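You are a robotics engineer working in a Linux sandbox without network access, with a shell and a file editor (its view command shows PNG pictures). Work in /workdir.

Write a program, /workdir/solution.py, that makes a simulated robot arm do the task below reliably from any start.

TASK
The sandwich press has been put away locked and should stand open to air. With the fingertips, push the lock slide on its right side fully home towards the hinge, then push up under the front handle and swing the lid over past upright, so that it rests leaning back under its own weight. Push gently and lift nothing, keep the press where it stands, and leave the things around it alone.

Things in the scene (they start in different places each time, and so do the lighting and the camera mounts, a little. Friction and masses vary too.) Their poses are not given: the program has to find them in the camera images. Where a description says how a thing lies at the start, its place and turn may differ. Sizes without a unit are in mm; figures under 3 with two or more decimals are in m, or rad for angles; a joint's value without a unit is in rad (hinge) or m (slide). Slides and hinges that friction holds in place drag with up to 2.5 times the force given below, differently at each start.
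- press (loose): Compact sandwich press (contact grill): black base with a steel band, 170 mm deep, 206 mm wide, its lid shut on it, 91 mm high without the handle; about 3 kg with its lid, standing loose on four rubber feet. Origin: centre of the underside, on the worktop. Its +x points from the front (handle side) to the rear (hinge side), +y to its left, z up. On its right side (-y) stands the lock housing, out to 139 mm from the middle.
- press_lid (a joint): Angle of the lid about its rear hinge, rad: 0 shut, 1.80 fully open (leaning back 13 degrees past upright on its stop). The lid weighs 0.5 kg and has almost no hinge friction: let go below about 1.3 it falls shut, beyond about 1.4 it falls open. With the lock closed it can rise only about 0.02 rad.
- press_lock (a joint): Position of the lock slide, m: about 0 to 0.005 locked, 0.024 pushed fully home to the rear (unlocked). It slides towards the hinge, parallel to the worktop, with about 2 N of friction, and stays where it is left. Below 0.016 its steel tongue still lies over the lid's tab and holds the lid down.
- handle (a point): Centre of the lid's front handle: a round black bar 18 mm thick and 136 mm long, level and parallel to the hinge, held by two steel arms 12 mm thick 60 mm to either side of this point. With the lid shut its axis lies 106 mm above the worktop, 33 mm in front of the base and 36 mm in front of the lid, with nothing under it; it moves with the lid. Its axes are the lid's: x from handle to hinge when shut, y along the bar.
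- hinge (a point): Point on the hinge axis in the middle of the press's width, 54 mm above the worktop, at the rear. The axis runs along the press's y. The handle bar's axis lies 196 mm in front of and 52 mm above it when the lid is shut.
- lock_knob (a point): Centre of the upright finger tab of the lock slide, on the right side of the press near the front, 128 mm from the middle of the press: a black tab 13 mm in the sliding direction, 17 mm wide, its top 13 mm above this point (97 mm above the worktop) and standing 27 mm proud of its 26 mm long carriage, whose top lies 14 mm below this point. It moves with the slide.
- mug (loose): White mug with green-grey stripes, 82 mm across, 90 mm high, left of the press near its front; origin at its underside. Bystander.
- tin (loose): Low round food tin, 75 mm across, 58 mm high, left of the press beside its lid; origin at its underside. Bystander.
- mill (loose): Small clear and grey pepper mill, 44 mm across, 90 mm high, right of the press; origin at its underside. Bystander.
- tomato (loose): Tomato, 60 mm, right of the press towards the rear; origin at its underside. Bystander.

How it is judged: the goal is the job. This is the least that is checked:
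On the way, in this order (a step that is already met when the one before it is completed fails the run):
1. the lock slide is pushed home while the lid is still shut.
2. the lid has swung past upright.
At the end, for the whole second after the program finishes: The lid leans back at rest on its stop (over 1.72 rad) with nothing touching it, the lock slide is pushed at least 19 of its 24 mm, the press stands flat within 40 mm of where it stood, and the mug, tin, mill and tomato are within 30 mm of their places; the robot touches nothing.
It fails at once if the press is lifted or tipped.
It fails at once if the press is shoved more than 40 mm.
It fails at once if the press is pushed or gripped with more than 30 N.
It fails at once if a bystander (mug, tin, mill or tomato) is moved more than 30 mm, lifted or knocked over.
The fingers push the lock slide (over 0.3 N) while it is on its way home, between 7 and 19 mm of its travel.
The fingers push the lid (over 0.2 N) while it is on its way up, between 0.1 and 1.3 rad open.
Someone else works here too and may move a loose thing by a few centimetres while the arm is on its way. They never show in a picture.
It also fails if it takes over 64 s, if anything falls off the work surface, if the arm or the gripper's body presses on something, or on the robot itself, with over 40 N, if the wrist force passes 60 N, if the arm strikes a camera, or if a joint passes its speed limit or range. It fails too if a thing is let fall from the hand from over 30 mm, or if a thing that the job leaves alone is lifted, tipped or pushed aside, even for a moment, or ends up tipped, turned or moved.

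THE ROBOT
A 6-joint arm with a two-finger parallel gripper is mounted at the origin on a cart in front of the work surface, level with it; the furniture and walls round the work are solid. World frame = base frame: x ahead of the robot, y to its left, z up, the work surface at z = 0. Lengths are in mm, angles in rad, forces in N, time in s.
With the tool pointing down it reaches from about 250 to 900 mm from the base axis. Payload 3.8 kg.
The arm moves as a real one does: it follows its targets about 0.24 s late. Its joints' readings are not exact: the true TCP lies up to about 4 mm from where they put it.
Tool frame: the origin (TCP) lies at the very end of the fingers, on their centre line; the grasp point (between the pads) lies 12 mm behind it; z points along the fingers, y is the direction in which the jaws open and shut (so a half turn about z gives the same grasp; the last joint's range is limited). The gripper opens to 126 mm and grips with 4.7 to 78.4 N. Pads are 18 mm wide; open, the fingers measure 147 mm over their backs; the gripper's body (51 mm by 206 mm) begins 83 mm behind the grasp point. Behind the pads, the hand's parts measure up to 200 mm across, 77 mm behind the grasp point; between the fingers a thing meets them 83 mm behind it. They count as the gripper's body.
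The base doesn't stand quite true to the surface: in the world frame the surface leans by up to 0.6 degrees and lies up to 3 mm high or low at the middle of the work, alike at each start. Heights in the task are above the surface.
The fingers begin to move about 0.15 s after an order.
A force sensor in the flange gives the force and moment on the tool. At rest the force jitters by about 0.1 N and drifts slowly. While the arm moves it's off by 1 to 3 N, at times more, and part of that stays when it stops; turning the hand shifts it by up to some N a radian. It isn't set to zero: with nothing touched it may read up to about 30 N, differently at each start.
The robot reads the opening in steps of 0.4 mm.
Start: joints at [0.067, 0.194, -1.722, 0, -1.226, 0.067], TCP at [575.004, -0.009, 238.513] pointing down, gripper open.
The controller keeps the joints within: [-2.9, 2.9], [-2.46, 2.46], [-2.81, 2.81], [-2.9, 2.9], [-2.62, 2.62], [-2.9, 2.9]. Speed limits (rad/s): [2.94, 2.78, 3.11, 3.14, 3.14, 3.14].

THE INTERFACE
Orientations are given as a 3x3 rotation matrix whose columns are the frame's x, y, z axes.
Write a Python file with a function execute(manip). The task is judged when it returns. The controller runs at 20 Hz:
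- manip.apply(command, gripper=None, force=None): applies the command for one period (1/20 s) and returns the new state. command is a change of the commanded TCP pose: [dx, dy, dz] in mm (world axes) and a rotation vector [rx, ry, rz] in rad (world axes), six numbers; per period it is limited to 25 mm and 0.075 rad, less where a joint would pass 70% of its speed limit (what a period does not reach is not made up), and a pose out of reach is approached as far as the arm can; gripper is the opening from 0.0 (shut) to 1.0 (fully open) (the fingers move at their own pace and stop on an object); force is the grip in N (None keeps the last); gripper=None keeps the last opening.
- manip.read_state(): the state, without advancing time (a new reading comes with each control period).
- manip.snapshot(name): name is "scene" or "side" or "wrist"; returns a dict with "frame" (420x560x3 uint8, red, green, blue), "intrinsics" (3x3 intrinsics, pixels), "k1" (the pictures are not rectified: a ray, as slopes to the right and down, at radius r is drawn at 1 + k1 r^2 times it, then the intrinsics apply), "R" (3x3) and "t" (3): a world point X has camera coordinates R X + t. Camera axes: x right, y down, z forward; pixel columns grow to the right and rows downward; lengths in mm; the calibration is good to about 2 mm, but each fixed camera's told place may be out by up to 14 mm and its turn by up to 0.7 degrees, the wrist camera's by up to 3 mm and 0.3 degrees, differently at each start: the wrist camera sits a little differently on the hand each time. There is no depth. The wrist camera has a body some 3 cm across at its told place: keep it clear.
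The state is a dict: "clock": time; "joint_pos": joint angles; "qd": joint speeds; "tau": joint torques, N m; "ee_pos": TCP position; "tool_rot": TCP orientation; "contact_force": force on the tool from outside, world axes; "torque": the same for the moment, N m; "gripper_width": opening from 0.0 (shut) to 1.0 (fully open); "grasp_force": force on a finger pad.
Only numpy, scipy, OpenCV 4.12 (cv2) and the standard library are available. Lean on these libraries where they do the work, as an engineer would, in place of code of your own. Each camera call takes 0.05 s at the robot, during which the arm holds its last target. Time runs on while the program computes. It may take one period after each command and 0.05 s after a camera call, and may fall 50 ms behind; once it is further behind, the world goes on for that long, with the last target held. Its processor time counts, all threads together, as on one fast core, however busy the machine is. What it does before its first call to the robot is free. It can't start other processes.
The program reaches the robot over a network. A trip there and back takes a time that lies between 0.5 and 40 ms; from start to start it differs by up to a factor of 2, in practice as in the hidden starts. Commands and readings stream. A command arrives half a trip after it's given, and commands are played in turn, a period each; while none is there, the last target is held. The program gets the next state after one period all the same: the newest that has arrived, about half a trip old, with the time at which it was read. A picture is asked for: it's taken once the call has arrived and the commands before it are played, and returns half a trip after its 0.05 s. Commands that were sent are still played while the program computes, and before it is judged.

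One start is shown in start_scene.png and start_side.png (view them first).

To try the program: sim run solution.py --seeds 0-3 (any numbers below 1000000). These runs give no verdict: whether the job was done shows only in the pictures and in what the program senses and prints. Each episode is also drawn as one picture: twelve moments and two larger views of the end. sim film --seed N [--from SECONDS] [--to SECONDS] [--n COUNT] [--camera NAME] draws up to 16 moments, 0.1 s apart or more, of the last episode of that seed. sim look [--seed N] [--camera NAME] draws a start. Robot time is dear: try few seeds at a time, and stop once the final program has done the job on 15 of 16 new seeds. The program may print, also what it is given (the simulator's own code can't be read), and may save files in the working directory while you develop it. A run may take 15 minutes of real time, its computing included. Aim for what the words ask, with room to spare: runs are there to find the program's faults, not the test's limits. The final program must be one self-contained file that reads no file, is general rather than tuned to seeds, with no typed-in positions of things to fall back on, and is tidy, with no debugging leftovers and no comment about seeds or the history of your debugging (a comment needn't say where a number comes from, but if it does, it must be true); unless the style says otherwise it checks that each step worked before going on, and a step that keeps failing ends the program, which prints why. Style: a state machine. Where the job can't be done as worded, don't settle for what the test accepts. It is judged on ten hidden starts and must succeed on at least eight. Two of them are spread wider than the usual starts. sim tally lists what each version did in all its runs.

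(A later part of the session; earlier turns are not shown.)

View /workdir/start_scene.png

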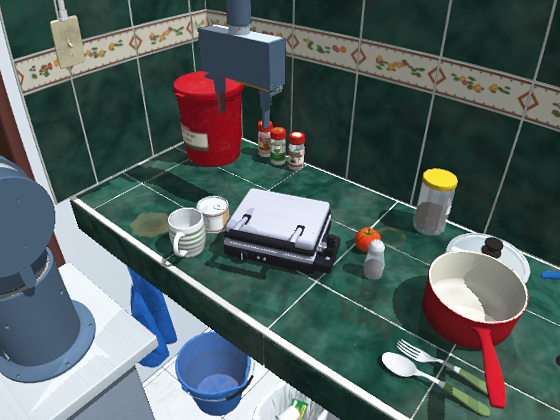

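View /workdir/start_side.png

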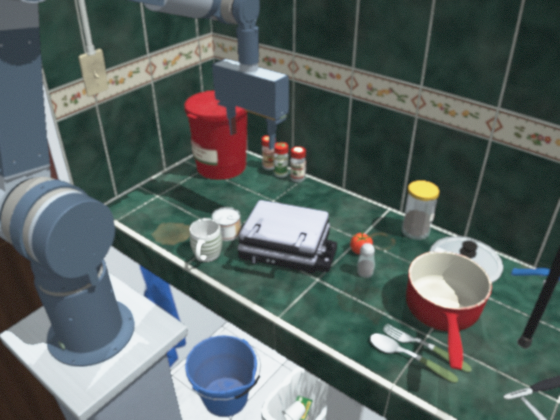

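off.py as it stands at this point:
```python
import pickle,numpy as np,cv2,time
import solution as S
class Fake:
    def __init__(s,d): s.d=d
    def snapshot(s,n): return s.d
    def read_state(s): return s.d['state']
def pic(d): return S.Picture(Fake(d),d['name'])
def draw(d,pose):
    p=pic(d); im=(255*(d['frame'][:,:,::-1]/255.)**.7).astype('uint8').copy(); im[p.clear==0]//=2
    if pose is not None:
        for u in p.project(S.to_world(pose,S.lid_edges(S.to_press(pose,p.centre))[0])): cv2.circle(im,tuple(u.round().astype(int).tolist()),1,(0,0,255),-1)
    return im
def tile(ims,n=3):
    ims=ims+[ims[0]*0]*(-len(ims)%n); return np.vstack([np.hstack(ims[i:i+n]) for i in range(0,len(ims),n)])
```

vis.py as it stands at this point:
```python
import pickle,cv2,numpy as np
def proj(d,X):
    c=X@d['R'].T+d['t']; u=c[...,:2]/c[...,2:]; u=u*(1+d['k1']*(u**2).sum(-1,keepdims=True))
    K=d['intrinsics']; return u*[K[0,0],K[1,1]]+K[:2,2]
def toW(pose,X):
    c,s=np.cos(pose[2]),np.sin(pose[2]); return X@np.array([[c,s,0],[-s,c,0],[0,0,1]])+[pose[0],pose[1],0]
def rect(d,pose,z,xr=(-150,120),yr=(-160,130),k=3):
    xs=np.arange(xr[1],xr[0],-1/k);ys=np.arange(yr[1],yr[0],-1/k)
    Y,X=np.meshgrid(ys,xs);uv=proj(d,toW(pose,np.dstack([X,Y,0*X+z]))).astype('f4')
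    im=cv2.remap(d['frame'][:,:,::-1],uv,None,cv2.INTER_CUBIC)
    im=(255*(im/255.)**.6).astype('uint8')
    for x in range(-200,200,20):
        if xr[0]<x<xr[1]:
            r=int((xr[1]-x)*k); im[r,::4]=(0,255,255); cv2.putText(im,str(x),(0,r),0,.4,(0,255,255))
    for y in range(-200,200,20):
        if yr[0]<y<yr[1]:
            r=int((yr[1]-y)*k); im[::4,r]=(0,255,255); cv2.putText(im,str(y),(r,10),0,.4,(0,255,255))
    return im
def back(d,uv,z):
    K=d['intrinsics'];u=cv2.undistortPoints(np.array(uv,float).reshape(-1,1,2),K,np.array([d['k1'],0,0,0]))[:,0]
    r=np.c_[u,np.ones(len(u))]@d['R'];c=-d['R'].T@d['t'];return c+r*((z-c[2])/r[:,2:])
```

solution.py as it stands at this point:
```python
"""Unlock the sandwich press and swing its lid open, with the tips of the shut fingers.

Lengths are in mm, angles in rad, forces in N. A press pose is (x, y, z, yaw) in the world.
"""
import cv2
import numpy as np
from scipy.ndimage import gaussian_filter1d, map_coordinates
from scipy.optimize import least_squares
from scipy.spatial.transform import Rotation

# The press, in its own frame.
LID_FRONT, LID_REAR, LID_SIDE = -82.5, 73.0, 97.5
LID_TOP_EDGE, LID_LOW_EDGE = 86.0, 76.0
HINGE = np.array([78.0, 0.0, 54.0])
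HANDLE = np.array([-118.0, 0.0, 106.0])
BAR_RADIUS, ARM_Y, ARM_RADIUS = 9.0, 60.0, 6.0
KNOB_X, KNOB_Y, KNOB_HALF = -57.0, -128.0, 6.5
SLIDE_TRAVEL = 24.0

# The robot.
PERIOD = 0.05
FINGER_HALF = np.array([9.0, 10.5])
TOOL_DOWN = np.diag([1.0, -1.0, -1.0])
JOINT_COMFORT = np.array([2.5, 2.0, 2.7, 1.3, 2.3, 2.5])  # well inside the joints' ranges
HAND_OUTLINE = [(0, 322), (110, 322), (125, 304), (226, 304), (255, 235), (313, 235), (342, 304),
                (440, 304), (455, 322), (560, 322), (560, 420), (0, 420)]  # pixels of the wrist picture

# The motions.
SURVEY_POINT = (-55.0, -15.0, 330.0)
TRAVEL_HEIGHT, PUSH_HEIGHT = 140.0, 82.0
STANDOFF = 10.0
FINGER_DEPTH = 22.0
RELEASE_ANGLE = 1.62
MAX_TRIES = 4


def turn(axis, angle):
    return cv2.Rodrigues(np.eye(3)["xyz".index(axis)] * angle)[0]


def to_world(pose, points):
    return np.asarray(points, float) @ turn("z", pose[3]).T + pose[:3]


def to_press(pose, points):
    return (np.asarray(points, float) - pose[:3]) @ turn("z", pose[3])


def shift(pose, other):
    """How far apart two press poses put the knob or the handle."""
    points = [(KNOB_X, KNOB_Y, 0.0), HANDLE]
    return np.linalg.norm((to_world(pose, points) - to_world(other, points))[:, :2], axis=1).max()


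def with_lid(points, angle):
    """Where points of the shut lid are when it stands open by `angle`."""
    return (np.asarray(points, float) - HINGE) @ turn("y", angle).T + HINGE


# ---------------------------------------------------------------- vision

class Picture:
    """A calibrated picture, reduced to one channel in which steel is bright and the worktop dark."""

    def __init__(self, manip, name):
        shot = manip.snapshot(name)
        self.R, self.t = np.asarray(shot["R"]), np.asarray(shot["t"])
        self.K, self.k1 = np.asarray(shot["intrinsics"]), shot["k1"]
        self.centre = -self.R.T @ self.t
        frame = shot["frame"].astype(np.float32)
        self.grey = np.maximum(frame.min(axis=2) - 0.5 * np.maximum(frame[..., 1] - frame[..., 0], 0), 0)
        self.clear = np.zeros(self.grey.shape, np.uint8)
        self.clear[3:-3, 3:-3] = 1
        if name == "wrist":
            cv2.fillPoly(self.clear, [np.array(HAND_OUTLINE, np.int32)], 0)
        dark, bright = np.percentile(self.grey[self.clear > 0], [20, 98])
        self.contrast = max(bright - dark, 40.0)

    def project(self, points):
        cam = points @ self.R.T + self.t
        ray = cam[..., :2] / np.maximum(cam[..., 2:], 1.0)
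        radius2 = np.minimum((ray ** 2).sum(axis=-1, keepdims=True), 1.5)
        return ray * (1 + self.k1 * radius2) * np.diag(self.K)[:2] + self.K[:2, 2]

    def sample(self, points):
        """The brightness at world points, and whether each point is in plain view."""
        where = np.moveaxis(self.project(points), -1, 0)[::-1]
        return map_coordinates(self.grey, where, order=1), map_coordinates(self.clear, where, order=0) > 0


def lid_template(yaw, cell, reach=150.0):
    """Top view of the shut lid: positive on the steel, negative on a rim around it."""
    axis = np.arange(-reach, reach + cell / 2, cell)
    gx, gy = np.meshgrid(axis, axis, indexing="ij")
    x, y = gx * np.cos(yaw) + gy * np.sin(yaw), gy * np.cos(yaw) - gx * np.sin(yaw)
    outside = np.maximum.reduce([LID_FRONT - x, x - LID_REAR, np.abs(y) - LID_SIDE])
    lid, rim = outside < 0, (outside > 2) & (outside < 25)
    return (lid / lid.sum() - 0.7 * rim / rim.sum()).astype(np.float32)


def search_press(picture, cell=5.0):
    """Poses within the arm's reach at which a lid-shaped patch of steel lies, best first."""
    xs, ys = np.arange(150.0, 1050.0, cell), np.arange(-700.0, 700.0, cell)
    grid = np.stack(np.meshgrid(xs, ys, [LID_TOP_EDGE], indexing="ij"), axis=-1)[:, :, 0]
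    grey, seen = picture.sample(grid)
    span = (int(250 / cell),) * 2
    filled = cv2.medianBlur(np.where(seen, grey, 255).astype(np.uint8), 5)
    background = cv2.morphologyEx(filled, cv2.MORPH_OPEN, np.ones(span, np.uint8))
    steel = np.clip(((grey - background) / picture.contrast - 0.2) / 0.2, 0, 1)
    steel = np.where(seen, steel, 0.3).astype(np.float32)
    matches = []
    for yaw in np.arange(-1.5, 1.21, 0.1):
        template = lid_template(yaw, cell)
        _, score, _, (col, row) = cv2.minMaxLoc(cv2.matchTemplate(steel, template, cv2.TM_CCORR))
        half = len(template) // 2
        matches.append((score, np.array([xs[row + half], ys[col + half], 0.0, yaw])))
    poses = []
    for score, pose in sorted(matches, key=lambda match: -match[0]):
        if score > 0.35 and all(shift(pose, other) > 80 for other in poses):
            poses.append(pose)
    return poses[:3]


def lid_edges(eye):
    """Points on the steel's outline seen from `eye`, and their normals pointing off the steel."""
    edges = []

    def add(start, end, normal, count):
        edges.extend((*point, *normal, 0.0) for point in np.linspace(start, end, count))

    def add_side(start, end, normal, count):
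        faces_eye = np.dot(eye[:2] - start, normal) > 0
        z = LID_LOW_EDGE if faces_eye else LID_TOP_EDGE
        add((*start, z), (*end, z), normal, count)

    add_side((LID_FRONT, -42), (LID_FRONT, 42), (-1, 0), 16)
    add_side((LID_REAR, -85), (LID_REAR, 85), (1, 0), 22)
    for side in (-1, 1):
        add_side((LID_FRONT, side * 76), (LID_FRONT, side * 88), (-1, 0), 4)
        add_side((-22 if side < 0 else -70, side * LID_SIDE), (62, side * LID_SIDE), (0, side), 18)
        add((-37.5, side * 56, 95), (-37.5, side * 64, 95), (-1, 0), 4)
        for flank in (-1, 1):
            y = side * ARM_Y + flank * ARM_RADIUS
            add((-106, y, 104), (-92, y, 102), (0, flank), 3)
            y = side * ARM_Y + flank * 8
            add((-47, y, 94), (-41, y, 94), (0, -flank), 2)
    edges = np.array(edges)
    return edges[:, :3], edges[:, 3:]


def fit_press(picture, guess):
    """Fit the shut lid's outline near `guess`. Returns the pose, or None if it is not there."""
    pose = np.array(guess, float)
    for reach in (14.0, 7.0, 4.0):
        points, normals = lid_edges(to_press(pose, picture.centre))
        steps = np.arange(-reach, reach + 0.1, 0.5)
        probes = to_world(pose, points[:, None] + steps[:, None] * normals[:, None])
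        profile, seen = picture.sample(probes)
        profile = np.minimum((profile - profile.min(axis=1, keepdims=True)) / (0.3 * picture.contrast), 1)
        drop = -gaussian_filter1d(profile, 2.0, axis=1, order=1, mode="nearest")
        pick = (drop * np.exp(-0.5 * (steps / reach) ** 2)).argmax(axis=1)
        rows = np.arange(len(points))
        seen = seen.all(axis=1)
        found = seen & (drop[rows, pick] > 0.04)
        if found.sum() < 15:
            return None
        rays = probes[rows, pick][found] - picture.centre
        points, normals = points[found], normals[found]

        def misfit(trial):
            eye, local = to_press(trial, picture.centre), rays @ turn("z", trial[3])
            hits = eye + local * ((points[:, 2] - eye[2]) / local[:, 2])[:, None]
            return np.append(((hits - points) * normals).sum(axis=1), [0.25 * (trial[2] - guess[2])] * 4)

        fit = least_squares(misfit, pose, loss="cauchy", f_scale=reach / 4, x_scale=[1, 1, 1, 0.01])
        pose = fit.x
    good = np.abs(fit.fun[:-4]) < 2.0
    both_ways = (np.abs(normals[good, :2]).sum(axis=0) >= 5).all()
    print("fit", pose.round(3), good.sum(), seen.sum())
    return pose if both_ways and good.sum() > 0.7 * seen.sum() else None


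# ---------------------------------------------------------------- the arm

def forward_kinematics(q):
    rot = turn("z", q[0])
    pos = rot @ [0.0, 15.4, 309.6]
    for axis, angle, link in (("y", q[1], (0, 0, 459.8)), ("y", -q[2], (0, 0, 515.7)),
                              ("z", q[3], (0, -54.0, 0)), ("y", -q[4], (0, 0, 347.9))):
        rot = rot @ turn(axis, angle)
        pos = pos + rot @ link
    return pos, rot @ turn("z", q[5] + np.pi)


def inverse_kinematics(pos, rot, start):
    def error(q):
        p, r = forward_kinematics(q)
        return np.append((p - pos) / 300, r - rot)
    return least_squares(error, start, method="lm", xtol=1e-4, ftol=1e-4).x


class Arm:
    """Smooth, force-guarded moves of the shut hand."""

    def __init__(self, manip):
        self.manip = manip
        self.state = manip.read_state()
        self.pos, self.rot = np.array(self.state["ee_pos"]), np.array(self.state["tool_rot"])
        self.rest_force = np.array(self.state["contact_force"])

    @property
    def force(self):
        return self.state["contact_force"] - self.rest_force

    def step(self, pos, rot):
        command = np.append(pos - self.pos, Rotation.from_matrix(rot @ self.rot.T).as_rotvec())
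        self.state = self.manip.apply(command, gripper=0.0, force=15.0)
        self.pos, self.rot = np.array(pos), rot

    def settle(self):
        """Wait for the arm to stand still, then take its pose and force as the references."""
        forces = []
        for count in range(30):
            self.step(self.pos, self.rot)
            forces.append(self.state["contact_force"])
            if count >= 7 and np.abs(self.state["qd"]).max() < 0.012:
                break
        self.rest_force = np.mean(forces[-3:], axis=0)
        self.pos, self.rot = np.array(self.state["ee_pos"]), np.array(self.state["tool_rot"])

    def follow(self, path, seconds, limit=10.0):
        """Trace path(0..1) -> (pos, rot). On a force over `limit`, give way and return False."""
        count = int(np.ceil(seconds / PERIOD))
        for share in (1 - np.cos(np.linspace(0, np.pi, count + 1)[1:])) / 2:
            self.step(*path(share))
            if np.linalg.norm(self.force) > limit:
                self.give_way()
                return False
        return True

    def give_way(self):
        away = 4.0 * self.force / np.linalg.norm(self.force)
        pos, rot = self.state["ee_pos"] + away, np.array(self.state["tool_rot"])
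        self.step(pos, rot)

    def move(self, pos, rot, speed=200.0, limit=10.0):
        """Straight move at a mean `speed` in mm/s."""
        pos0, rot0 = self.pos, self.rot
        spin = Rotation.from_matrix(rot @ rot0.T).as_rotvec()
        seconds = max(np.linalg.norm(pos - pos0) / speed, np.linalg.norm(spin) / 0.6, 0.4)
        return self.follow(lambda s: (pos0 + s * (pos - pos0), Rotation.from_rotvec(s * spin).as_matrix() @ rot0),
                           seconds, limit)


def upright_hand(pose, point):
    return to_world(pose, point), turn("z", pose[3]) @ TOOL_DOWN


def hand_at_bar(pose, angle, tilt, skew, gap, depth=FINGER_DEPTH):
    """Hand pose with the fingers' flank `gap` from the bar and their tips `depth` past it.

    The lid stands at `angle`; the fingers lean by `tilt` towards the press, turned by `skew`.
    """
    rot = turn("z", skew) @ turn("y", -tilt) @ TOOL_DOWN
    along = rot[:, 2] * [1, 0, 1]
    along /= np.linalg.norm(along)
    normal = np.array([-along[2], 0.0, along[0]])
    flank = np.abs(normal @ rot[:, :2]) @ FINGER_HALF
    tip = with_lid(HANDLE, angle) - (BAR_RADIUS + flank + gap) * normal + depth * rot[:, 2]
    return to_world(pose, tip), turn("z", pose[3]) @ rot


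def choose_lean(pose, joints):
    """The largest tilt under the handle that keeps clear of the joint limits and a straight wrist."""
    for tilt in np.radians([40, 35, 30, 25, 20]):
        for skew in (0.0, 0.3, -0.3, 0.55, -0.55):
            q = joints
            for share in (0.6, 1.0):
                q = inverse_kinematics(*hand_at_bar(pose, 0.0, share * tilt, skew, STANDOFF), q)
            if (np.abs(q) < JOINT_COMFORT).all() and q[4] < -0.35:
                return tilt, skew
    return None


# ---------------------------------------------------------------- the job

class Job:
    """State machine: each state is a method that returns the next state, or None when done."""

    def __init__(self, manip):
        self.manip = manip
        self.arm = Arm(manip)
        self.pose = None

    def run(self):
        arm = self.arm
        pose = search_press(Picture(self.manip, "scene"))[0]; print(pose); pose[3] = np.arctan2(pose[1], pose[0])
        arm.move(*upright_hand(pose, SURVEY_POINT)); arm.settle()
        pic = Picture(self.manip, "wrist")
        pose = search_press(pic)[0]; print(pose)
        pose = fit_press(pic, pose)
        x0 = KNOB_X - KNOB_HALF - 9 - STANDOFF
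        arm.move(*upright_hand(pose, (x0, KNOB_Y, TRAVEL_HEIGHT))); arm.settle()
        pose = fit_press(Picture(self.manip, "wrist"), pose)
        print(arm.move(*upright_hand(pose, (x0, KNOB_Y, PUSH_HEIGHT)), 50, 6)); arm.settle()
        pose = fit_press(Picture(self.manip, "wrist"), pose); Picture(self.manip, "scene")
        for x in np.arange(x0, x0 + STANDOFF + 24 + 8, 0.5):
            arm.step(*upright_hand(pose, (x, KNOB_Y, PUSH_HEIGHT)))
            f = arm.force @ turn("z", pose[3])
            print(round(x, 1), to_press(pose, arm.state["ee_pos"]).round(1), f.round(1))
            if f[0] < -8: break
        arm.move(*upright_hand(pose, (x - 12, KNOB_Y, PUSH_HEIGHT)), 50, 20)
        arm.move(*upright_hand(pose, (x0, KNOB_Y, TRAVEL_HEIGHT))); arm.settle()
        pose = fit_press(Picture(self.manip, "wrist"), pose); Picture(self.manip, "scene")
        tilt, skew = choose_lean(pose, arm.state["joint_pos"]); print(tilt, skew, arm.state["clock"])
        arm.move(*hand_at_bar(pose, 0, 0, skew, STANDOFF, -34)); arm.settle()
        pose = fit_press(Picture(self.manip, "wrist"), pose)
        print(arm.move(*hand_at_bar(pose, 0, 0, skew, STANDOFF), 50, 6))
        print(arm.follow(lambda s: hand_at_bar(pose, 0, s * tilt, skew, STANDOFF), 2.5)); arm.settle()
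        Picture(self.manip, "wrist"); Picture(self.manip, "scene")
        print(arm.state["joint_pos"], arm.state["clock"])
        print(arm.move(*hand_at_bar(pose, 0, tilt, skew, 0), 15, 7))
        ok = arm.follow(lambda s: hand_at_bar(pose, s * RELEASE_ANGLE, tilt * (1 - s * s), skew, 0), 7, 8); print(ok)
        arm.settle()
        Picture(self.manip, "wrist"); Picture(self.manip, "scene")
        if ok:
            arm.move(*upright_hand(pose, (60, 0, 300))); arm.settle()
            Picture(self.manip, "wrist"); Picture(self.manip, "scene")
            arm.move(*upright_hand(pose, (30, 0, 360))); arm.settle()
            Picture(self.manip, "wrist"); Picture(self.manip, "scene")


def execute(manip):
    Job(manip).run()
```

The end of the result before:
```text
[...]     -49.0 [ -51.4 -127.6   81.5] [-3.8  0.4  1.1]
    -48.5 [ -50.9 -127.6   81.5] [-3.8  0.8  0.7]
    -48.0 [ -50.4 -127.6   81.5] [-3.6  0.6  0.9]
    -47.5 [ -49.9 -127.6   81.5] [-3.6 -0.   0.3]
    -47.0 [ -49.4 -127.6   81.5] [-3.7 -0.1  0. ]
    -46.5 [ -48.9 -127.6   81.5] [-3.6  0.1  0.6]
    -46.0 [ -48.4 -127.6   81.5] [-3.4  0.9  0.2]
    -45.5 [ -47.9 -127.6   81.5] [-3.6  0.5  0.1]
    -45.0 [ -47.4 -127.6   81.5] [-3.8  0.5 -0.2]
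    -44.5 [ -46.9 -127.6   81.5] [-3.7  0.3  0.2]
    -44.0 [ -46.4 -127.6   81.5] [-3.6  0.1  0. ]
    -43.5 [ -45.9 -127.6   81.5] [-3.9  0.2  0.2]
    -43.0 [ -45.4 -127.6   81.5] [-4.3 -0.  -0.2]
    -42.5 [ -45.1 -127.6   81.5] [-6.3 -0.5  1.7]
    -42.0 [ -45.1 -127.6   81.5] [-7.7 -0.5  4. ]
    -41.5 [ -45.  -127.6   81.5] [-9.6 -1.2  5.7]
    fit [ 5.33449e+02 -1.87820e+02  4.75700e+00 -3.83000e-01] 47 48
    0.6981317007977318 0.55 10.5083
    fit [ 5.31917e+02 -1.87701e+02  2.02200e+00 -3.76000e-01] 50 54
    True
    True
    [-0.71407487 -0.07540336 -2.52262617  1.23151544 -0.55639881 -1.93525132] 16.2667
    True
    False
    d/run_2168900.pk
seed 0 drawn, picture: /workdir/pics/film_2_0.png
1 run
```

```bash
cd /workdir; python3 -c "
from off import *
np.set_printoptions(suppress=True,linewidth=150)
log,pics=pickle.load(open('d/run_2168900.pk','rb'))
pose=np.array([531.9,-187.7,2,-.376])
cv2.imwrite('m.png',tile([draw(d,None) for d in pics[1:]],4))
f0=[s for s in log if s['clock']<16.3][-1]['contact_force']
for s in log:
  if s['clock']>16.3: print(round(s['clock'],2),S.to_press(pose,s['ee_pos']).round(1),((s['contact_force']-f0)@S.turn('z',pose[3])).round(1),s['cmd'][:3].round(1))
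"
```

View /workdir/m.png

```text
16.42 [-131.5    8.5   70.9] [-0.2 -0.2 -0.1] [ 0.1 -0.1  0.1]
16.47 [-131.6    8.5   70.9] [-0.5  0.1 -0.2] [ 0.3 -0.2  0.2]
16.52 [-131.6    8.5   70.9] [-0.5  0.4  0.1] [ 0.5 -0.2  0.4]
16.57 [-131.6    8.6   70.8] [-0.2  0.6 -0.1] [ 0.6 -0.3  0.5]
16.62 [-131.7    8.6   70.8] [-0.2  0.3 -0.1] [ 0.8 -0.4  0.6]
16.67 [-131.7    8.7   70.8] [-0.3  0.5 -0.2] [ 0.8 -0.4  0.6]
16.72 [-131.7    8.7   70.8] [-0.6  0.8 -0.3] [ 0.8 -0.4  0.7]
16.77 [-131.7    8.7   70.8] [-0.4  0.1 -0.5] [ 0.8 -0.4  0.6]
16.82 [-131.7    8.7   70.8] [-0.1  0.8 -0.7] [ 0.8 -0.4  0.6]
16.87 [-131.3    8.    71.1] [-0.1  0.6 -0.6] [ 0.6 -0.3  0.5]
16.92 [-130.     7.3   71.9] [ 0.1  0.1 -0.8] [ 0.5 -0.2  0.4]
16.97 [-128.4    6.8   73. ] [-0.3 -0.6 -0.6] [ 0.3 -0.2  0.2]
17.02 [-126.8    6.6   74.1] [ 0.   0.2 -0. ] [ 0.1 -0.1  0.1]
17.07 [-125.6    6.6   74.9] [ 0.2  0.1 -0.1] [ 0. -0.  0.]
17.12 [-124.8    6.8   75.5] [-0.   0.7  0.4] [ 0.  -0.   0.1]
17.17 [-124.4    7.    75.8] [-0.2  0.4  0. ] [ 0.  -0.   0.2]
17.22 [-124.2    7.3   75.9] [-0.2  0.4 -0.6] [ 0.1 -0.   0.3]
17.27 [-124.2    7.7   76. ] [-0.1  0.3 -0.5] [ 0.1 -0.   0.4]
17.32 [-124.3    8.    76.1] [ 0.   0.3 -0.6] [ 0.1 -0.   0.4]
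17.37 [-124.4    8.1   76.1] [-0.1  0.1 -0.7] [ 0.1 -0.1  0.5]
17.42 [-124.4    8.2   76.1] [-0.1 -0.  -0.9] [ 0.2 -0.1  0.6]
17.47 [-124.4    8.2   76.1] [ 0.1 -0.4 -0.6] [ 0.2 -0.1  0.7]
17.52 [-124.4    8.2   76. ] [-0.2 -0.1 -0.8] [ 0.2 -0.1  0.7]
17.57 [-124.5    8.2   76. ] [-0.3  0.1 -1.6] [ 0.2 -0.1  0.8]
17.62 [-124.5    8.1   76.2] [-0.2 -0.  -1.4] [ 0.2 -0.1  0.9]
17.67 [-124.4    8.3   76.9] [-0.7 -0.3 -1. ] [ 0.3 -0.1  1. ]
17.72 [-124.     8.4   78. ] [-1.5  0.8 -0.9] [ 0.3 -0.1  1.1]
17.77 [-123.6    8.3   79.2] [-1.5  0.6 -2.9] [ 0.3 -0.1  1.1]
17.82 [-123.2    8.2   80.4] [-1.2  0.7 -2.2] [ 0.3 -0.1  1.2]
17.87 [-122.8    8.2   81.7] [-1.2  1.1 -2.4] [ 0.4 -0.2  1.3]
17.92 [-122.4    8.2   83. ] [-1.4  1.5 -2.3] [ 0.4 -0.2  1.3]
17.97 [-122.     8.2   84.2] [-1.7  1.1 -1.5] [ 0.4 -0.2  1.4]
18.02 [-121.5    8.1   85.5] [-2.4  0.9 -2. ] [ 0.5 -0.2  1.5]
18.07 [-121.1    8.1   86.9] [-2.6  1.7 -1.3] [ 0.5 -0.2  1.5]
18.12 [-120.6    8.1   88.2] [-2.6  1.3 -1.7] [ 0.5 -0.2  1.6]
18.17 [-120.1    8.1   89.6] [-3.   1.1 -2.1] [ 0.6 -0.2  1.7]
18.22 [-119.6    8.1   91.1] [-3.8 -0.2 -1.8] [ 0.6 -0.2  1.7]
18.27 [-119.1    8.    92.6] [-4.1  0.4 -1.8] [ 0.6 -0.3  1.8]
18.32 [-118.5    8.    94.2] [-4.   0.1 -1.2] [ 0.7 -0.3  1.8]
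18.37 [-117.9    8.    95.8] [-4.7 -0.2 -0.4] [ 0.7 -0.3  1.9]
18.42 [-117.2    8.    97.5] [-5.6  0.1 -0.4] [ 0.8 -0.3  2. ]
18.47 [-116.6    8.    99.3] [-5.3  0.2 -0.8] [ 0.8 -0.3  2. ]
18.52 [-115.8    8.   101.1] [-6.2 -0.2 -0.1] [ 0.8 -0.3  2.1]
18.57 [-115.1    8.   102.9] [-6.7  0.2  0.4] [ 0.9 -0.4  2.1]
18.62 [-114.4    8.   104.8] [-7.4 -0.1 -0.1] [ 0.9 -0.4  2.2]
18.67 [-113.6    8.   106.8] [-7.4 -0.6 -0.5] [ 1.  -0.4  2.2]
18.72 [-112.7    7.9  108.8] [-7.7 -0.8  0.4] [ 1.  -0.4  2.2]
18.77 [-111.8    7.9  110.8] [-8.  -1.   0.6] [ 1.1 -0.4  2.3]
18.82 [-110.8    7.9  112.9] [-8.8 -0.1  0.9] [ 1.1 -0.5  2.3]
18.87 [-109.8    7.9  115.1] [-8.5 -1.1  1. ] [ -9.    4.1 -10.1]
18.92 [-108.7    7.9  117.3] [-8.5 -2.2  2.4] [0. 0. 0.]
18.97 [-108.     8.1  118.6] [-6.3 -2.2  0.4] [0. 0. 0.]
19.02 [-107.9    8.1  119.2] [-5.4 -3.2  0.5] [0. 0. 0.]
19.07 [-108.     8.2  119.3] [-4.1 -2.8 -0. ] [0. 0. 0.]
19.12 [-108.6    8.2  118.7] [-2.8 -2.1 -0.6] [0. 0. 0.]
19.17 [-109.3    8.5  118.2] [-0.9 -1.  -1.3] [0. 0. 0.]
19.22 [-110.4    8.9  117.3] [-0.7  0.5 -1.3] [0. 0. 0.]
19.27 [-111.7    9.1  116.4] [-0.9  0.4 -2.3] [0. 0. 0.]
19.32 [-112.8    9.1  115.5] [-0.8  0.3 -2.5] [0. 0. 0.]
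19.37 [-113.5    8.9  114.8] [-0.9  0.2 -2.8] [0. 0. 0.]
19.42 [-114.     8.8  114.5] [-0.6  0.8 -2.1] [0. 0. 0.]
19.47 [-114.2    8.6  114.2] [-0.8  1.  -2. ] [0. 0. 0.]
19.52 [-114.4    8.4  114.1] [-0.4  1.4 -1.6] [0. 0. 0.]
```

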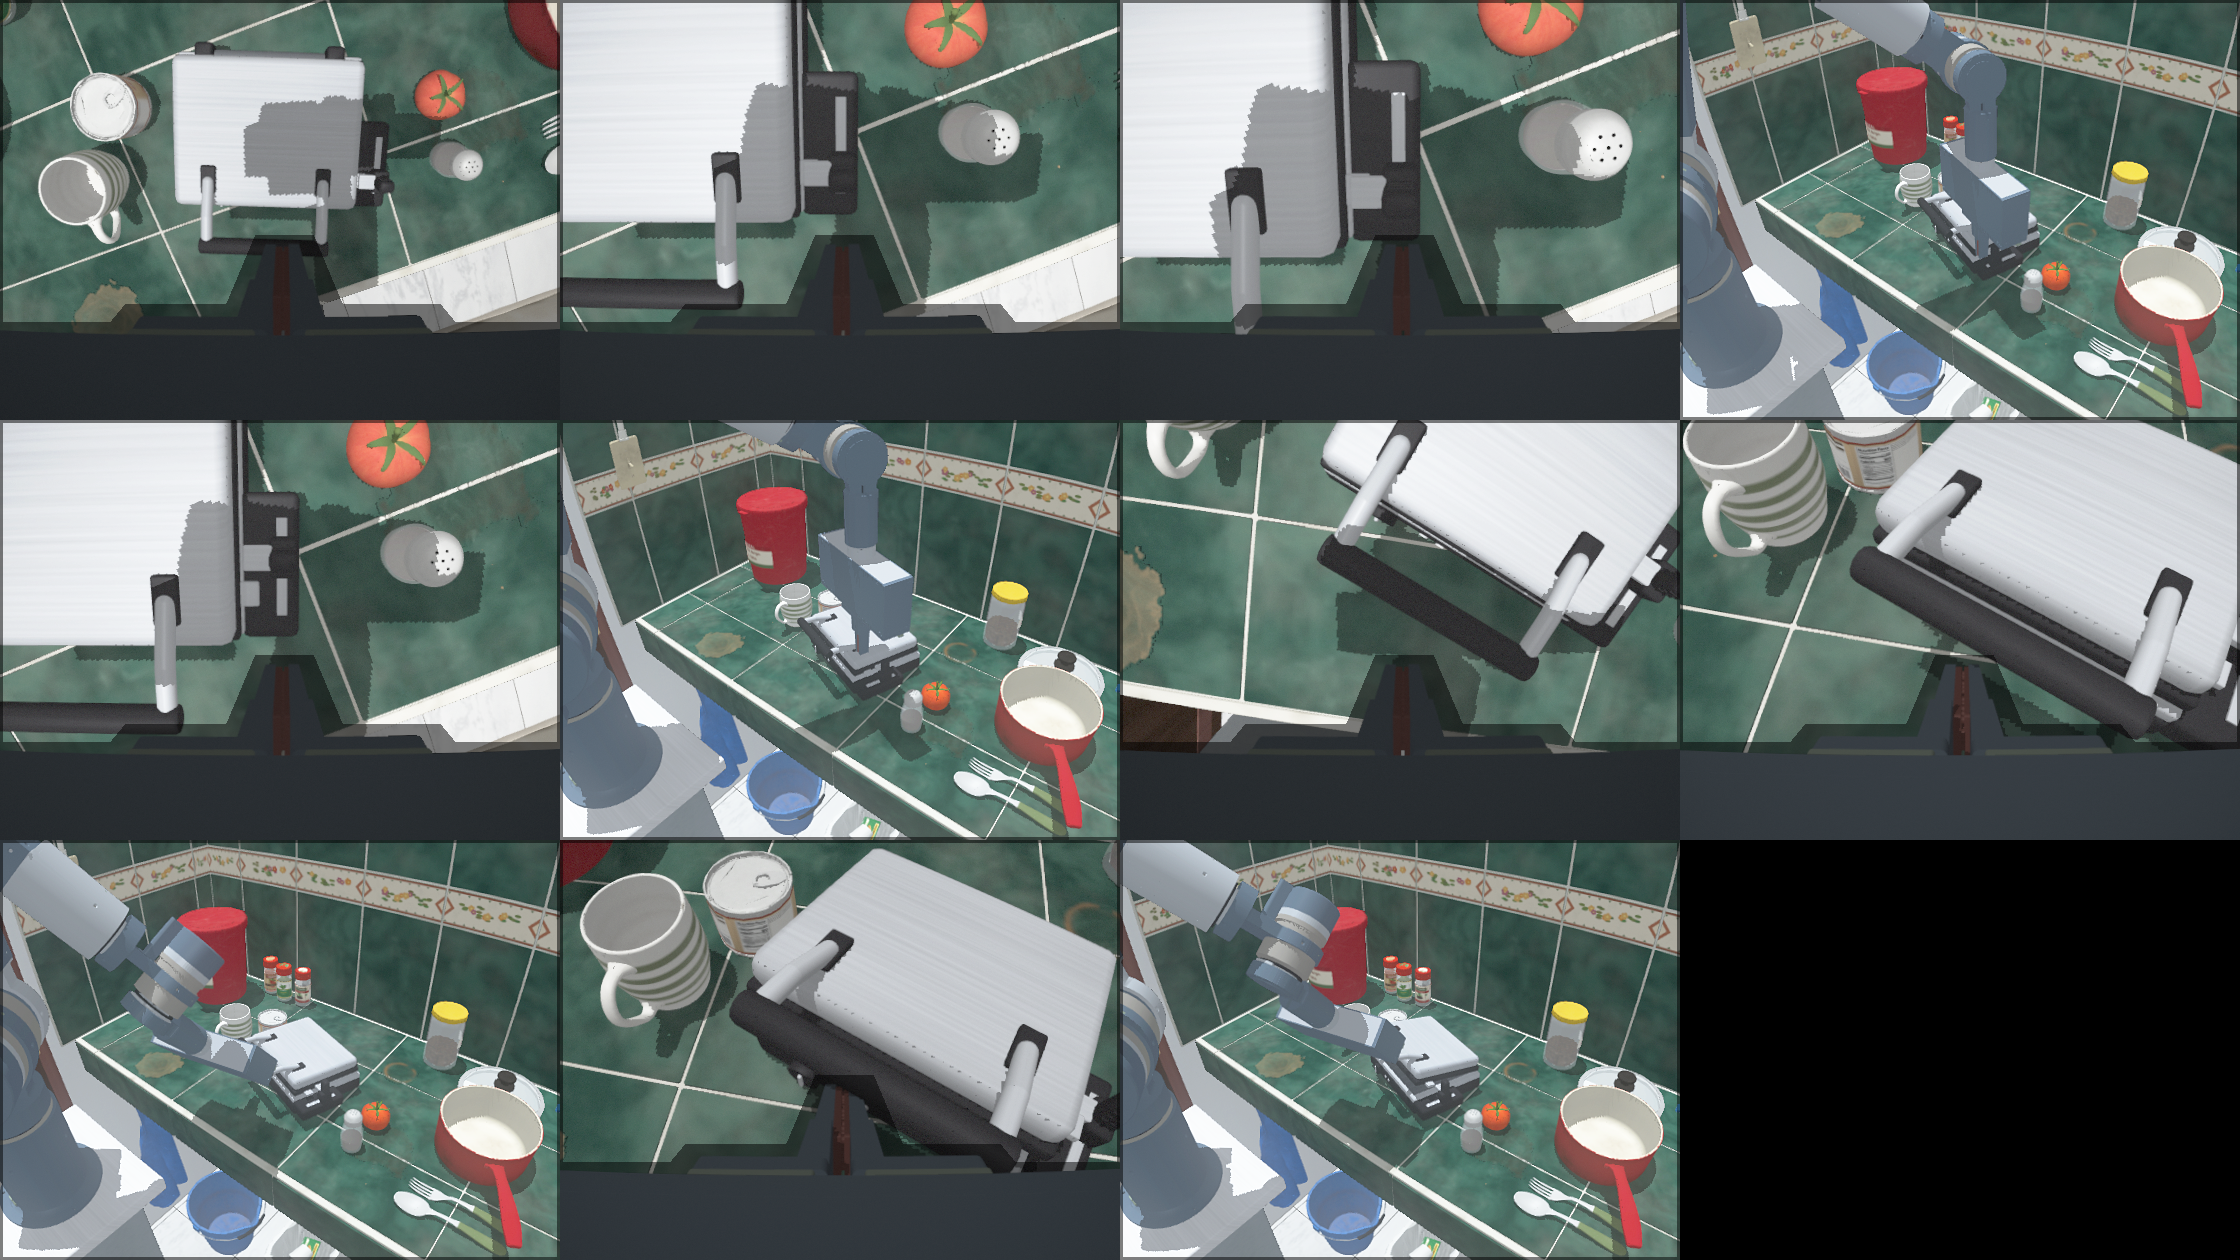

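```bash
cd /workdir; python3 -c "
from off import *
from vis import rect
np.set_printoptions(suppress=True,linewidth=150)
log,pics=pickle.load(open('d/run_2168900.pk','rb'))
ims=[]
for i in (1,2,3,5):
    d=pics[i];p=S.fit_press(pic(d),np.array([532,-187,3,-.38]))
    ims.append(rect(d,p[[0,1,3]],66+p[2],(-100,30),(-150,-80),6))
cv2.imwrite('m.png',np.hstack(ims))
"
```

View /workdir/m.png

```text
fit [ 532.134 -186.516    3.566   -0.378] 104 110
fit [ 533.303 -187.453    3.765   -0.383] 47 48
fit [ 533.644 -187.918    3.406   -0.38 ] 34 34
fit [ 533.362 -187.551    4.022   -0.383] 47 48
```

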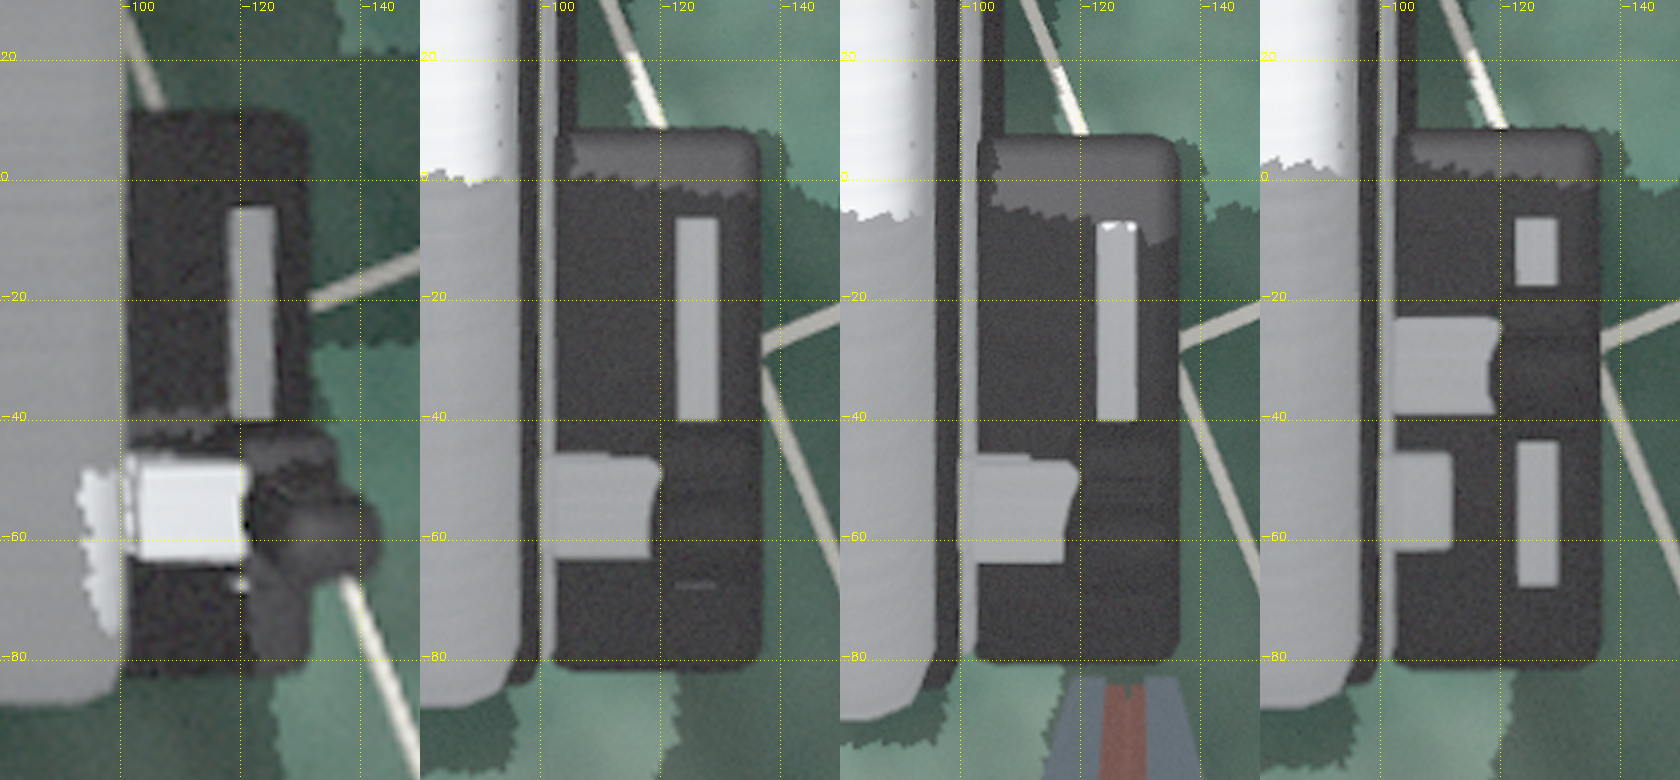

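```bash
cd /workdir; python3 - <<'E'
s=open('solution.py').read()
s=s.replace("KNOB_X, KNOB_Y, KNOB_HALF = -57.0, -128.0, 6.5\nSLIDE_TRAVEL = 24.0","KNOB_X, KNOB_Y, KNOB_HALF = -55.0, -128.0, 6.5  # with the slide at zero\nSLIDE_TRAVEL, SLIDE_HOME = 24.0, 22.0\nTONGUE_Y, TONGUE_Z, TONGUE_HALF = -114.5, 66.0, 8.0")
a=s.index('# The motions.');b=s.index('def turn')
s=s[:a]+'''# The motions.
SURVEY_POINT = (-50.0, -10.0, 330.0)
LID_CHECK_POINT = (60.0, 0.0, 320.0)
HOVER_HEIGHT, PUSH_HEIGHT = 140.0, 82.0
STANDOFF = 10.0
DEPTH_START, DEPTH_END = 30.0, 16.0  # how far the fingertips reach past the handle bar
RELEASE_ANGLE = 1.62
MAX_SETBACKS = 3


class Setback(Exception):
    """A step did not work out; the message says why."""


'''+s[b:]
s=s.replace("np.arange(150.0, 1050.0, cell), np.arange(-700.0, 700.0, cell)","np.arange(150.0, 920.0, cell), np.arange(-650.0, 500.0, cell)")
s=s.replace('''    print("fit", pose.round(3), good.sum(), seen.sum())
''','').replace("0.7 * seen.sum()","0.75 * seen.sum()")
s=s.replace('''# ---------------------------------------------------------------- the arm
''','''def read_slide(picture, pose):
    """The lock slide's position, from its bright tongue against the black housing."""
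    slides = np.arange(-4.0, SLIDE_TRAVEL + 4.1, 0.25)

    def brightness(start, end):
        grid = np.meshgrid(KNOB_X + slides, np.linspace(start, end, 5), TONGUE_Y + np.arange(-2, 3), indexing="ij")
        points = np.stack([grid[0] + grid[1], grid[2], np.full_like(grid[0], TONGUE_Z)], axis=-1)
        return np.log(picture.sample(to_world(pose, points))[0] + 10).mean(axis=(1, 2))

    rear = brightness(TONGUE_HALF - 3, TONGUE_HALF) - brightness(TONGUE_HALF, TONGUE_HALF + 3)
    front = brightness(-TONGUE_HALF, 3 - TONGUE_HALF) - brightness(-TONGUE_HALF - 3, -TONGUE_HALF)
    score = np.minimum(rear, front)
    if score.max() < 0.15:
        raise Setback("the lock's tongue cannot be made out")
    return slides[score.argmax()]


# ---------------------------------------------------------------- the arm
''')
a=s.index('class Arm:')
s=s[:a]+'''class Arm:
    """Smooth, force-guarded moves of the shut hand, and the way back out of them."""

    def __init__(self, manip):
        self.manip = manip
        self.state = manip.read_state()
        self.pos, self.rot = np.array(self.state["ee_pos"]), np.array(self.state["tool_rot"])
        self.rest_force = np.array(self.state["contact_force"])
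        self.trail = []  # targets since the hand was last clear of everything

    @property
    def force(self):
        return self.state["contact_force"] - self.rest_force

    def command(self, pos, rot):
        change = np.append(pos - self.pos, Rotation.from_matrix(rot @ self.rot.T).as_rotvec())
        self.state = self.manip.apply(change, gripper=0.0, force=15.0)
        self.pos, self.rot = np.array(pos), rot

    def step(self, pos, rot):
        self.trail.append((self.pos, self.rot))
        self.command(pos, rot)

    def settle(self):
        """Wait until the arm stands still, zero the force and catch up with any motion it left out."""
        forces = []
        for count in range(30):
            self.command(self.pos, self.rot)
            forces.append(self.state["contact_force"])
            if count >= 8 and np.abs(self.state["qd"]).max() < 0.012:
                break
        self.rest_force = np.mean(forces[-4:], axis=0)
        pos, rot = np.array(self.state["ee_pos"]), np.array(self.state["tool_rot"])
        if np.linalg.norm(pos - self.pos) > 4.0 or Rotation.from_matrix(rot @ self.rot.T).magnitude() > 0.02:
            self.pos, self.rot = pos, rot

    def follow(self, path, seconds, limit):
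        """Trace path(0..1) -> (pos, rot), unless the force passes `limit`."""
        count = int(np.ceil(seconds / PERIOD))
        for share in (1 - np.cos(np.linspace(0, np.pi, count + 1)[1:])) / 2:
            self.step(*path(share))
            if np.linalg.norm(self.force) > limit:
                raise Setback(f"the hand met {np.linalg.norm(self.force):.0f} N")

    def move(self, pos, rot, speed=180.0, limit=12.0):
        """Straight move at a mean `speed` in mm/s."""
        pos0, rot0 = self.pos, self.rot
        spin = Rotation.from_matrix(rot @ rot0.T).as_rotvec()
        seconds = max(np.linalg.norm(pos - pos0) / speed, np.linalg.norm(spin) / 0.6, 0.4)
        self.follow(lambda s: (pos0 + s * (pos - pos0), Rotation.from_rotvec(s * spin).as_matrix() @ rot0),
                    seconds, limit)

    def hover(self, pos, rot):
        """Move to a place clear of everything and come to rest there."""
        self.move(pos, rot)
        self.settle()
        self.trail.clear()

    def back_out(self):
        """Retrace the way to the last clear place, leaving out the targets the arm has not reached."""
        for pos, rot in self.trail[:-LAG_PERIODS][::-1] + self.trail[:1]:
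            self.command(pos, rot)
        self.trail.clear()
        self.settle()


def upright_hand(pose, point):
    return to_world(pose, point), turn("z", pose[3]) @ TOOL_DOWN


def hand_at_bar(pose, angle, tilt, skew, gap, depth=DEPTH_START):
    """Hand pose with the fingers' flank `gap` from the bar and their tips `depth` past it.

    The lid stands at `angle`; the fingers lean by `tilt` towards the press, turned by `skew`.
    """
    rot = turn("z", skew) @ turn("y", -tilt) @ TOOL_DOWN
    along = rot[:, 2] * [1, 0, 1]
    along /= np.linalg.norm(along)
    normal = np.array([-along[2], 0.0, along[0]])
    flank = np.abs(normal @ rot[:, :2]) @ FINGER_HALF
    tip = with_lid(HANDLE, angle) - (BAR_RADIUS + flank + gap) * normal + depth * rot[:, 2]
    return to_world(pose, tip), turn("z", pose[3]) @ rot


def choose_lean(pose, joints):
    """The largest tilt under the handle that keeps clear of the joint limits and a straight wrist."""
    for tilt in np.radians([40, 35, 30, 25]):
        for skew in (0.0, 0.3, -0.3, 0.55, -0.55):
            q = joints
            for share in (0.6, 1.0):
                q = inverse_kinematics(*hand_at_bar(pose, 0.0, share * tilt, skew, STANDOFF), q)
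            if (np.abs(q) < JOINT_COMFORT).all() and q[4] < -0.35:
                return tilt, skew
    raise Setback("the arm cannot lean the hand under the handle")


# ---------------------------------------------------------------- the job

class Job:
    """State machine. Each state is a method that returns the next state or raises a Setback."""

    def __init__(self, manip):
        self.manip = manip
        self.arm = Arm(manip)
        self.cameras = cycle(["scene", "side"])
        self.pose = None
        self.slide = 0.0
        self.tilt = self.skew = 0.0

    def run(self):
        setbacks = Counter()
        state = self.locate
        while state is not None:
            try:
                state = state()
            except Setback as setback:
                name = state.__name__
                setbacks[name] += 1
                self.arm.back_out()
                if setbacks[name] >= MAX_SETBACKS:
                    print(f"Giving up: {name} failed {MAX_SETBACKS} times, last because {setback}.")
                    return
                print(f"Retrying after {name}: {setback}.")
                state = self.locate if state in (self.locate, self.survey) else self.survey
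        print("The press is unlocked and its lid rests open.")

    def look(self, tolerance):
        """Refresh the press's pose from the wrist camera; it must be within `tolerance` of the last."""
        picture = Picture(self.manip, "wrist")
        pose = fit_press(picture, self.pose)
        if pose is None or shift(pose, self.pose) > tolerance:
            raise Setback("the press is not where it was")
        self.pose = pose
        return picture

    def at_lock(self, slide, height):
        """Hand pose at which the fingers would touch the knob with the slide at `slide`."""
        return upright_hand(self.pose, (KNOB_X - KNOB_HALF - FINGER_HALF[0] + slide, KNOB_Y, height))

    def locate(self):
        """Find the press roughly with a fixed camera."""
        poses = search_press(Picture(self.manip, next(self.cameras)))
        if not poses:
            raise Setback("no press is in sight")
        self.pose = poses[0]
        return self.survey

    def survey(self):
        """Measure the press's pose from high above."""
        facing = np.append(self.pose[:3], np.arctan2(self.pose[1], self.pose[0]))
        self.arm.hover(*upright_hand(facing, SURVEY_POINT))
        picture = Picture(self.manip, "wrist")
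        for guess in search_press(picture):
            pose = fit_press(picture, guess)
            if pose is not None:
                self.pose = pose
                return self.inspect_lock
        raise Setback("the wrist camera does not show a shut press")

    def inspect_lock(self):
        """Read the slide from above, before and after pushing it."""
        self.arm.hover(*self.at_lock(-STANDOFF, HOVER_HEIGHT))
        self.slide = read_slide(self.look(12.0), self.pose)
        return self.reach_handle if self.slide >= SLIDE_HOME else self.reach_lock

    def reach_lock(self):
        """Lower the fingertips in front of the knob."""
        self.arm.move(*self.at_lock(-STANDOFF, PUSH_HEIGHT), speed=35.0, limit=6.0)
        self.arm.settle()
        self.look(5.0)
        return self.push_lock

    def push_lock(self):
        """Push the knob until the force rises above its sliding friction: that is the end stop."""
        arm, rearward = self.arm, turn("z", self.pose[3])[:, 0]
        slide, drag = -STANDOFF, []
        while slide < SLIDE_TRAVEL + 10.0:
            slide += PERIOD * (12.0 if slide < SLIDE_TRAVEL - 4.0 else 6.0)
            arm.step(*self.at_lock(slide, PUSH_HEIGHT))
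            push = -arm.force @ rearward
            near_end = slide > SLIDE_TRAVEL - 4.0 and len(drag) >= 8
            if push > (min(np.median(drag) + 3.0, 9.0) if near_end else 9.0):
                break
            if np.linalg.norm(arm.force) > 14.0:
                raise Setback("the fingers are caught at the lock")
            if push > 1.0:
                drag.append(push)
        arm.step(*self.at_lock(slide - 5.0, PUSH_HEIGHT))
        arm.move(*self.at_lock(slide - 14.0, PUSH_HEIGHT), speed=40.0, limit=20.0)
        return self.check_lock

    def check_lock(self):
        self.arm.hover(*self.at_lock(-STANDOFF, HOVER_HEIGHT))
        self.slide = read_slide(self.look(12.0), self.pose)
        if self.slide < SLIDE_HOME:
            raise Setback(f"the slide stands at {self.slide:.0f} of {SLIDE_TRAVEL:.0f} mm")
        return self.reach_handle

    def reach_handle(self):
        """Lower the fingers in front of the bar, then lean them in under it."""
        arm = self.arm
        self.tilt, self.skew = choose_lean(self.pose, arm.state["joint_pos"])
        arm.hover(*hand_at_bar(self.pose, 0.0, 0.0, self.skew, STANDOFF, HANDLE[2] - HOVER_HEIGHT))
        self.look(12.0)
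        arm.move(*hand_at_bar(self.pose, 0.0, 0.0, self.skew, STANDOFF), speed=40.0, limit=6.0)
        arm.follow(lambda s: hand_at_bar(self.pose, 0.0, s * self.tilt, self.skew, STANDOFF), 2.5, limit=9.0)
        arm.settle()
        self.look(7.0)
        return self.swing_lid

    def swing_lid(self):
        """Carry the bar along its arc past upright, from where the lid leans back by itself."""
        def arc(share):
            angle = share * RELEASE_ANGLE
            # Drawing the fingers back as the bar rises keeps friction from wedging them against it.
            depth = DEPTH_END + (DEPTH_START - DEPTH_END) * max(1 - angle / 1.1, 0.0) ** 2
            return hand_at_bar(self.pose, angle, self.tilt * (1 - share ** 2), self.skew, 0.0, depth)

        self.arm.move(*arc(0.0), speed=15.0, limit=7.0)
        self.arm.follow(arc, 7.5, limit=9.0)
        return self.check_lid

    def check_lid(self):
        self.arm.hover(*upright_hand(self.pose, LID_CHECK_POINT))
        Picture(self.manip, "wrist"); Picture(self.manip, "scene")
        self.arm.hover(*upright_hand(self.pose, (130, 0, 330)))
        Picture(self.manip, "wrist"); Picture(self.manip, "scene")
        return None


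def execute(manip):
    Job(manip).run()
'''
s=s.replace("PERIOD = 0.05\n","PERIOD, LAG_PERIODS = 0.05, 6\n").replace("import cv2\n","from collections import Counter\nfrom itertools import cycle\n\nimport cv2\n")
open('solution.py','w').write(s)
E
cat >> hook.py <<'E'
np.set_printoptions(suppress=True,precision=2,linewidth=150)
def _wrap(n):
    f=getattr(Job,n)
    def g(self):
        t=self.arm.state['clock'];k=len(self.manip.log);r0=self.arm.rest_force.copy()
        try: return f(self)
        finally:
            F=max([np.linalg.norm(s['contact_force']-r0) for s in self.manip.log[k:]]+[0])
            print(f'{t:5.1f} {n:13s}',self.pose,f'slide {self.slide} lean {self.tilt:.2f} {self.skew} Fmax {F:.1f}')
            self.manip.log[-1:] and self.manip.log[-1].update(mark=n,pose=self.pose)
    g.__name__=n; setattr(Job,n,g)
for _n in 'locate survey inspect_lock reach_lock push_lock check_lock reach_handle swing_lid check_lid'.split(): _wrap(_n)
E
python3 -c "
from off import *
log,pics=pickle.load(open('d/run_2168900.pk','rb'))
for i in (2,3,5,7,8):
    p=pic(pics[i]);f=S.fit_press(p,np.array([532,-187,3,-.38]));print(f,i<6 and S.read_slide(p,f))
"
cat solution.py hook.py > dev.py; sim run dev.py --seeds 0
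```

```text
[ 5.33303397e+02 -1.87452870e+02  3.76462367e+00 -3.83163883e-01] 0.5
[ 5.33644073e+02 -1.87918316e+02  3.40571469e+00 -3.79960840e-01] -0.25
[ 5.33362001e+02 -1.87550909e+02  4.02151464e+00 -3.83208786e-01] 24.25
[ 5.31884354e+02 -1.87791598e+02  1.81082967e+00 -3.78269129e-01] False
[ 5.30584481e+02 -1.85442698e+02  3.48502997e+00 -3.82838244e-01] False
seed 0: ran (29.32 s)
  peaks (forces smoothed over 0.04 s; joint_speed as a share of its limit): {'wrist_N': 10.11, 'joint_speed': 0.41}
  printed:
      0.0 locate        [ 540.  -195.     0.    -0.4] slide 0.0 lean 0.00 0.0 Fmax 0.0
      0.0 survey        [ 532.04 -186.46    3.06   -0.38] slide 0.0 lean 0.00 0.0 Fmax 2.7
      1.8 inspect_lock  [ 533.25 -187.49    4.16   -0.38] slide 0.5 lean 0.00 0.0 Fmax 2.6
      3.5 reach_lock    [ 533.82 -188.04    4.1    -0.38] slide 0.5 lean 0.00 0.0 Fmax 1.5
      5.7 push_lock     [ 533.82 -188.04    4.1    -0.38] slide 0.5 lean 0.00 0.0 Fmax 10.7
      9.8 check_lock    [ 533.44 -187.75    4.75   -0.38] slide 24.0 lean 0.00 0.0 Fmax 2.5
     10.8 reach_handle  [ 530.75 -185.57    3.45   -0.38] slide 24.0 lean 0.70 0.55 Fmax 5.4
     17.0 swing_lid     [ 530.75 -185.57    3.45   -0.38] slide 24.0 lean 0.70 0.55 Fmax 4.3
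     25.2 check_lid     [ 530.75 -185.57    3.45   -0.38] slide 24.0 lean 0.70 0.55 Fmax 4.7
    The press is unlocked and its lid rests open.
    d/run_2171252.pk
seed 0 drawn, picture: /workdir/pics/film_3_0.png
1 run
```

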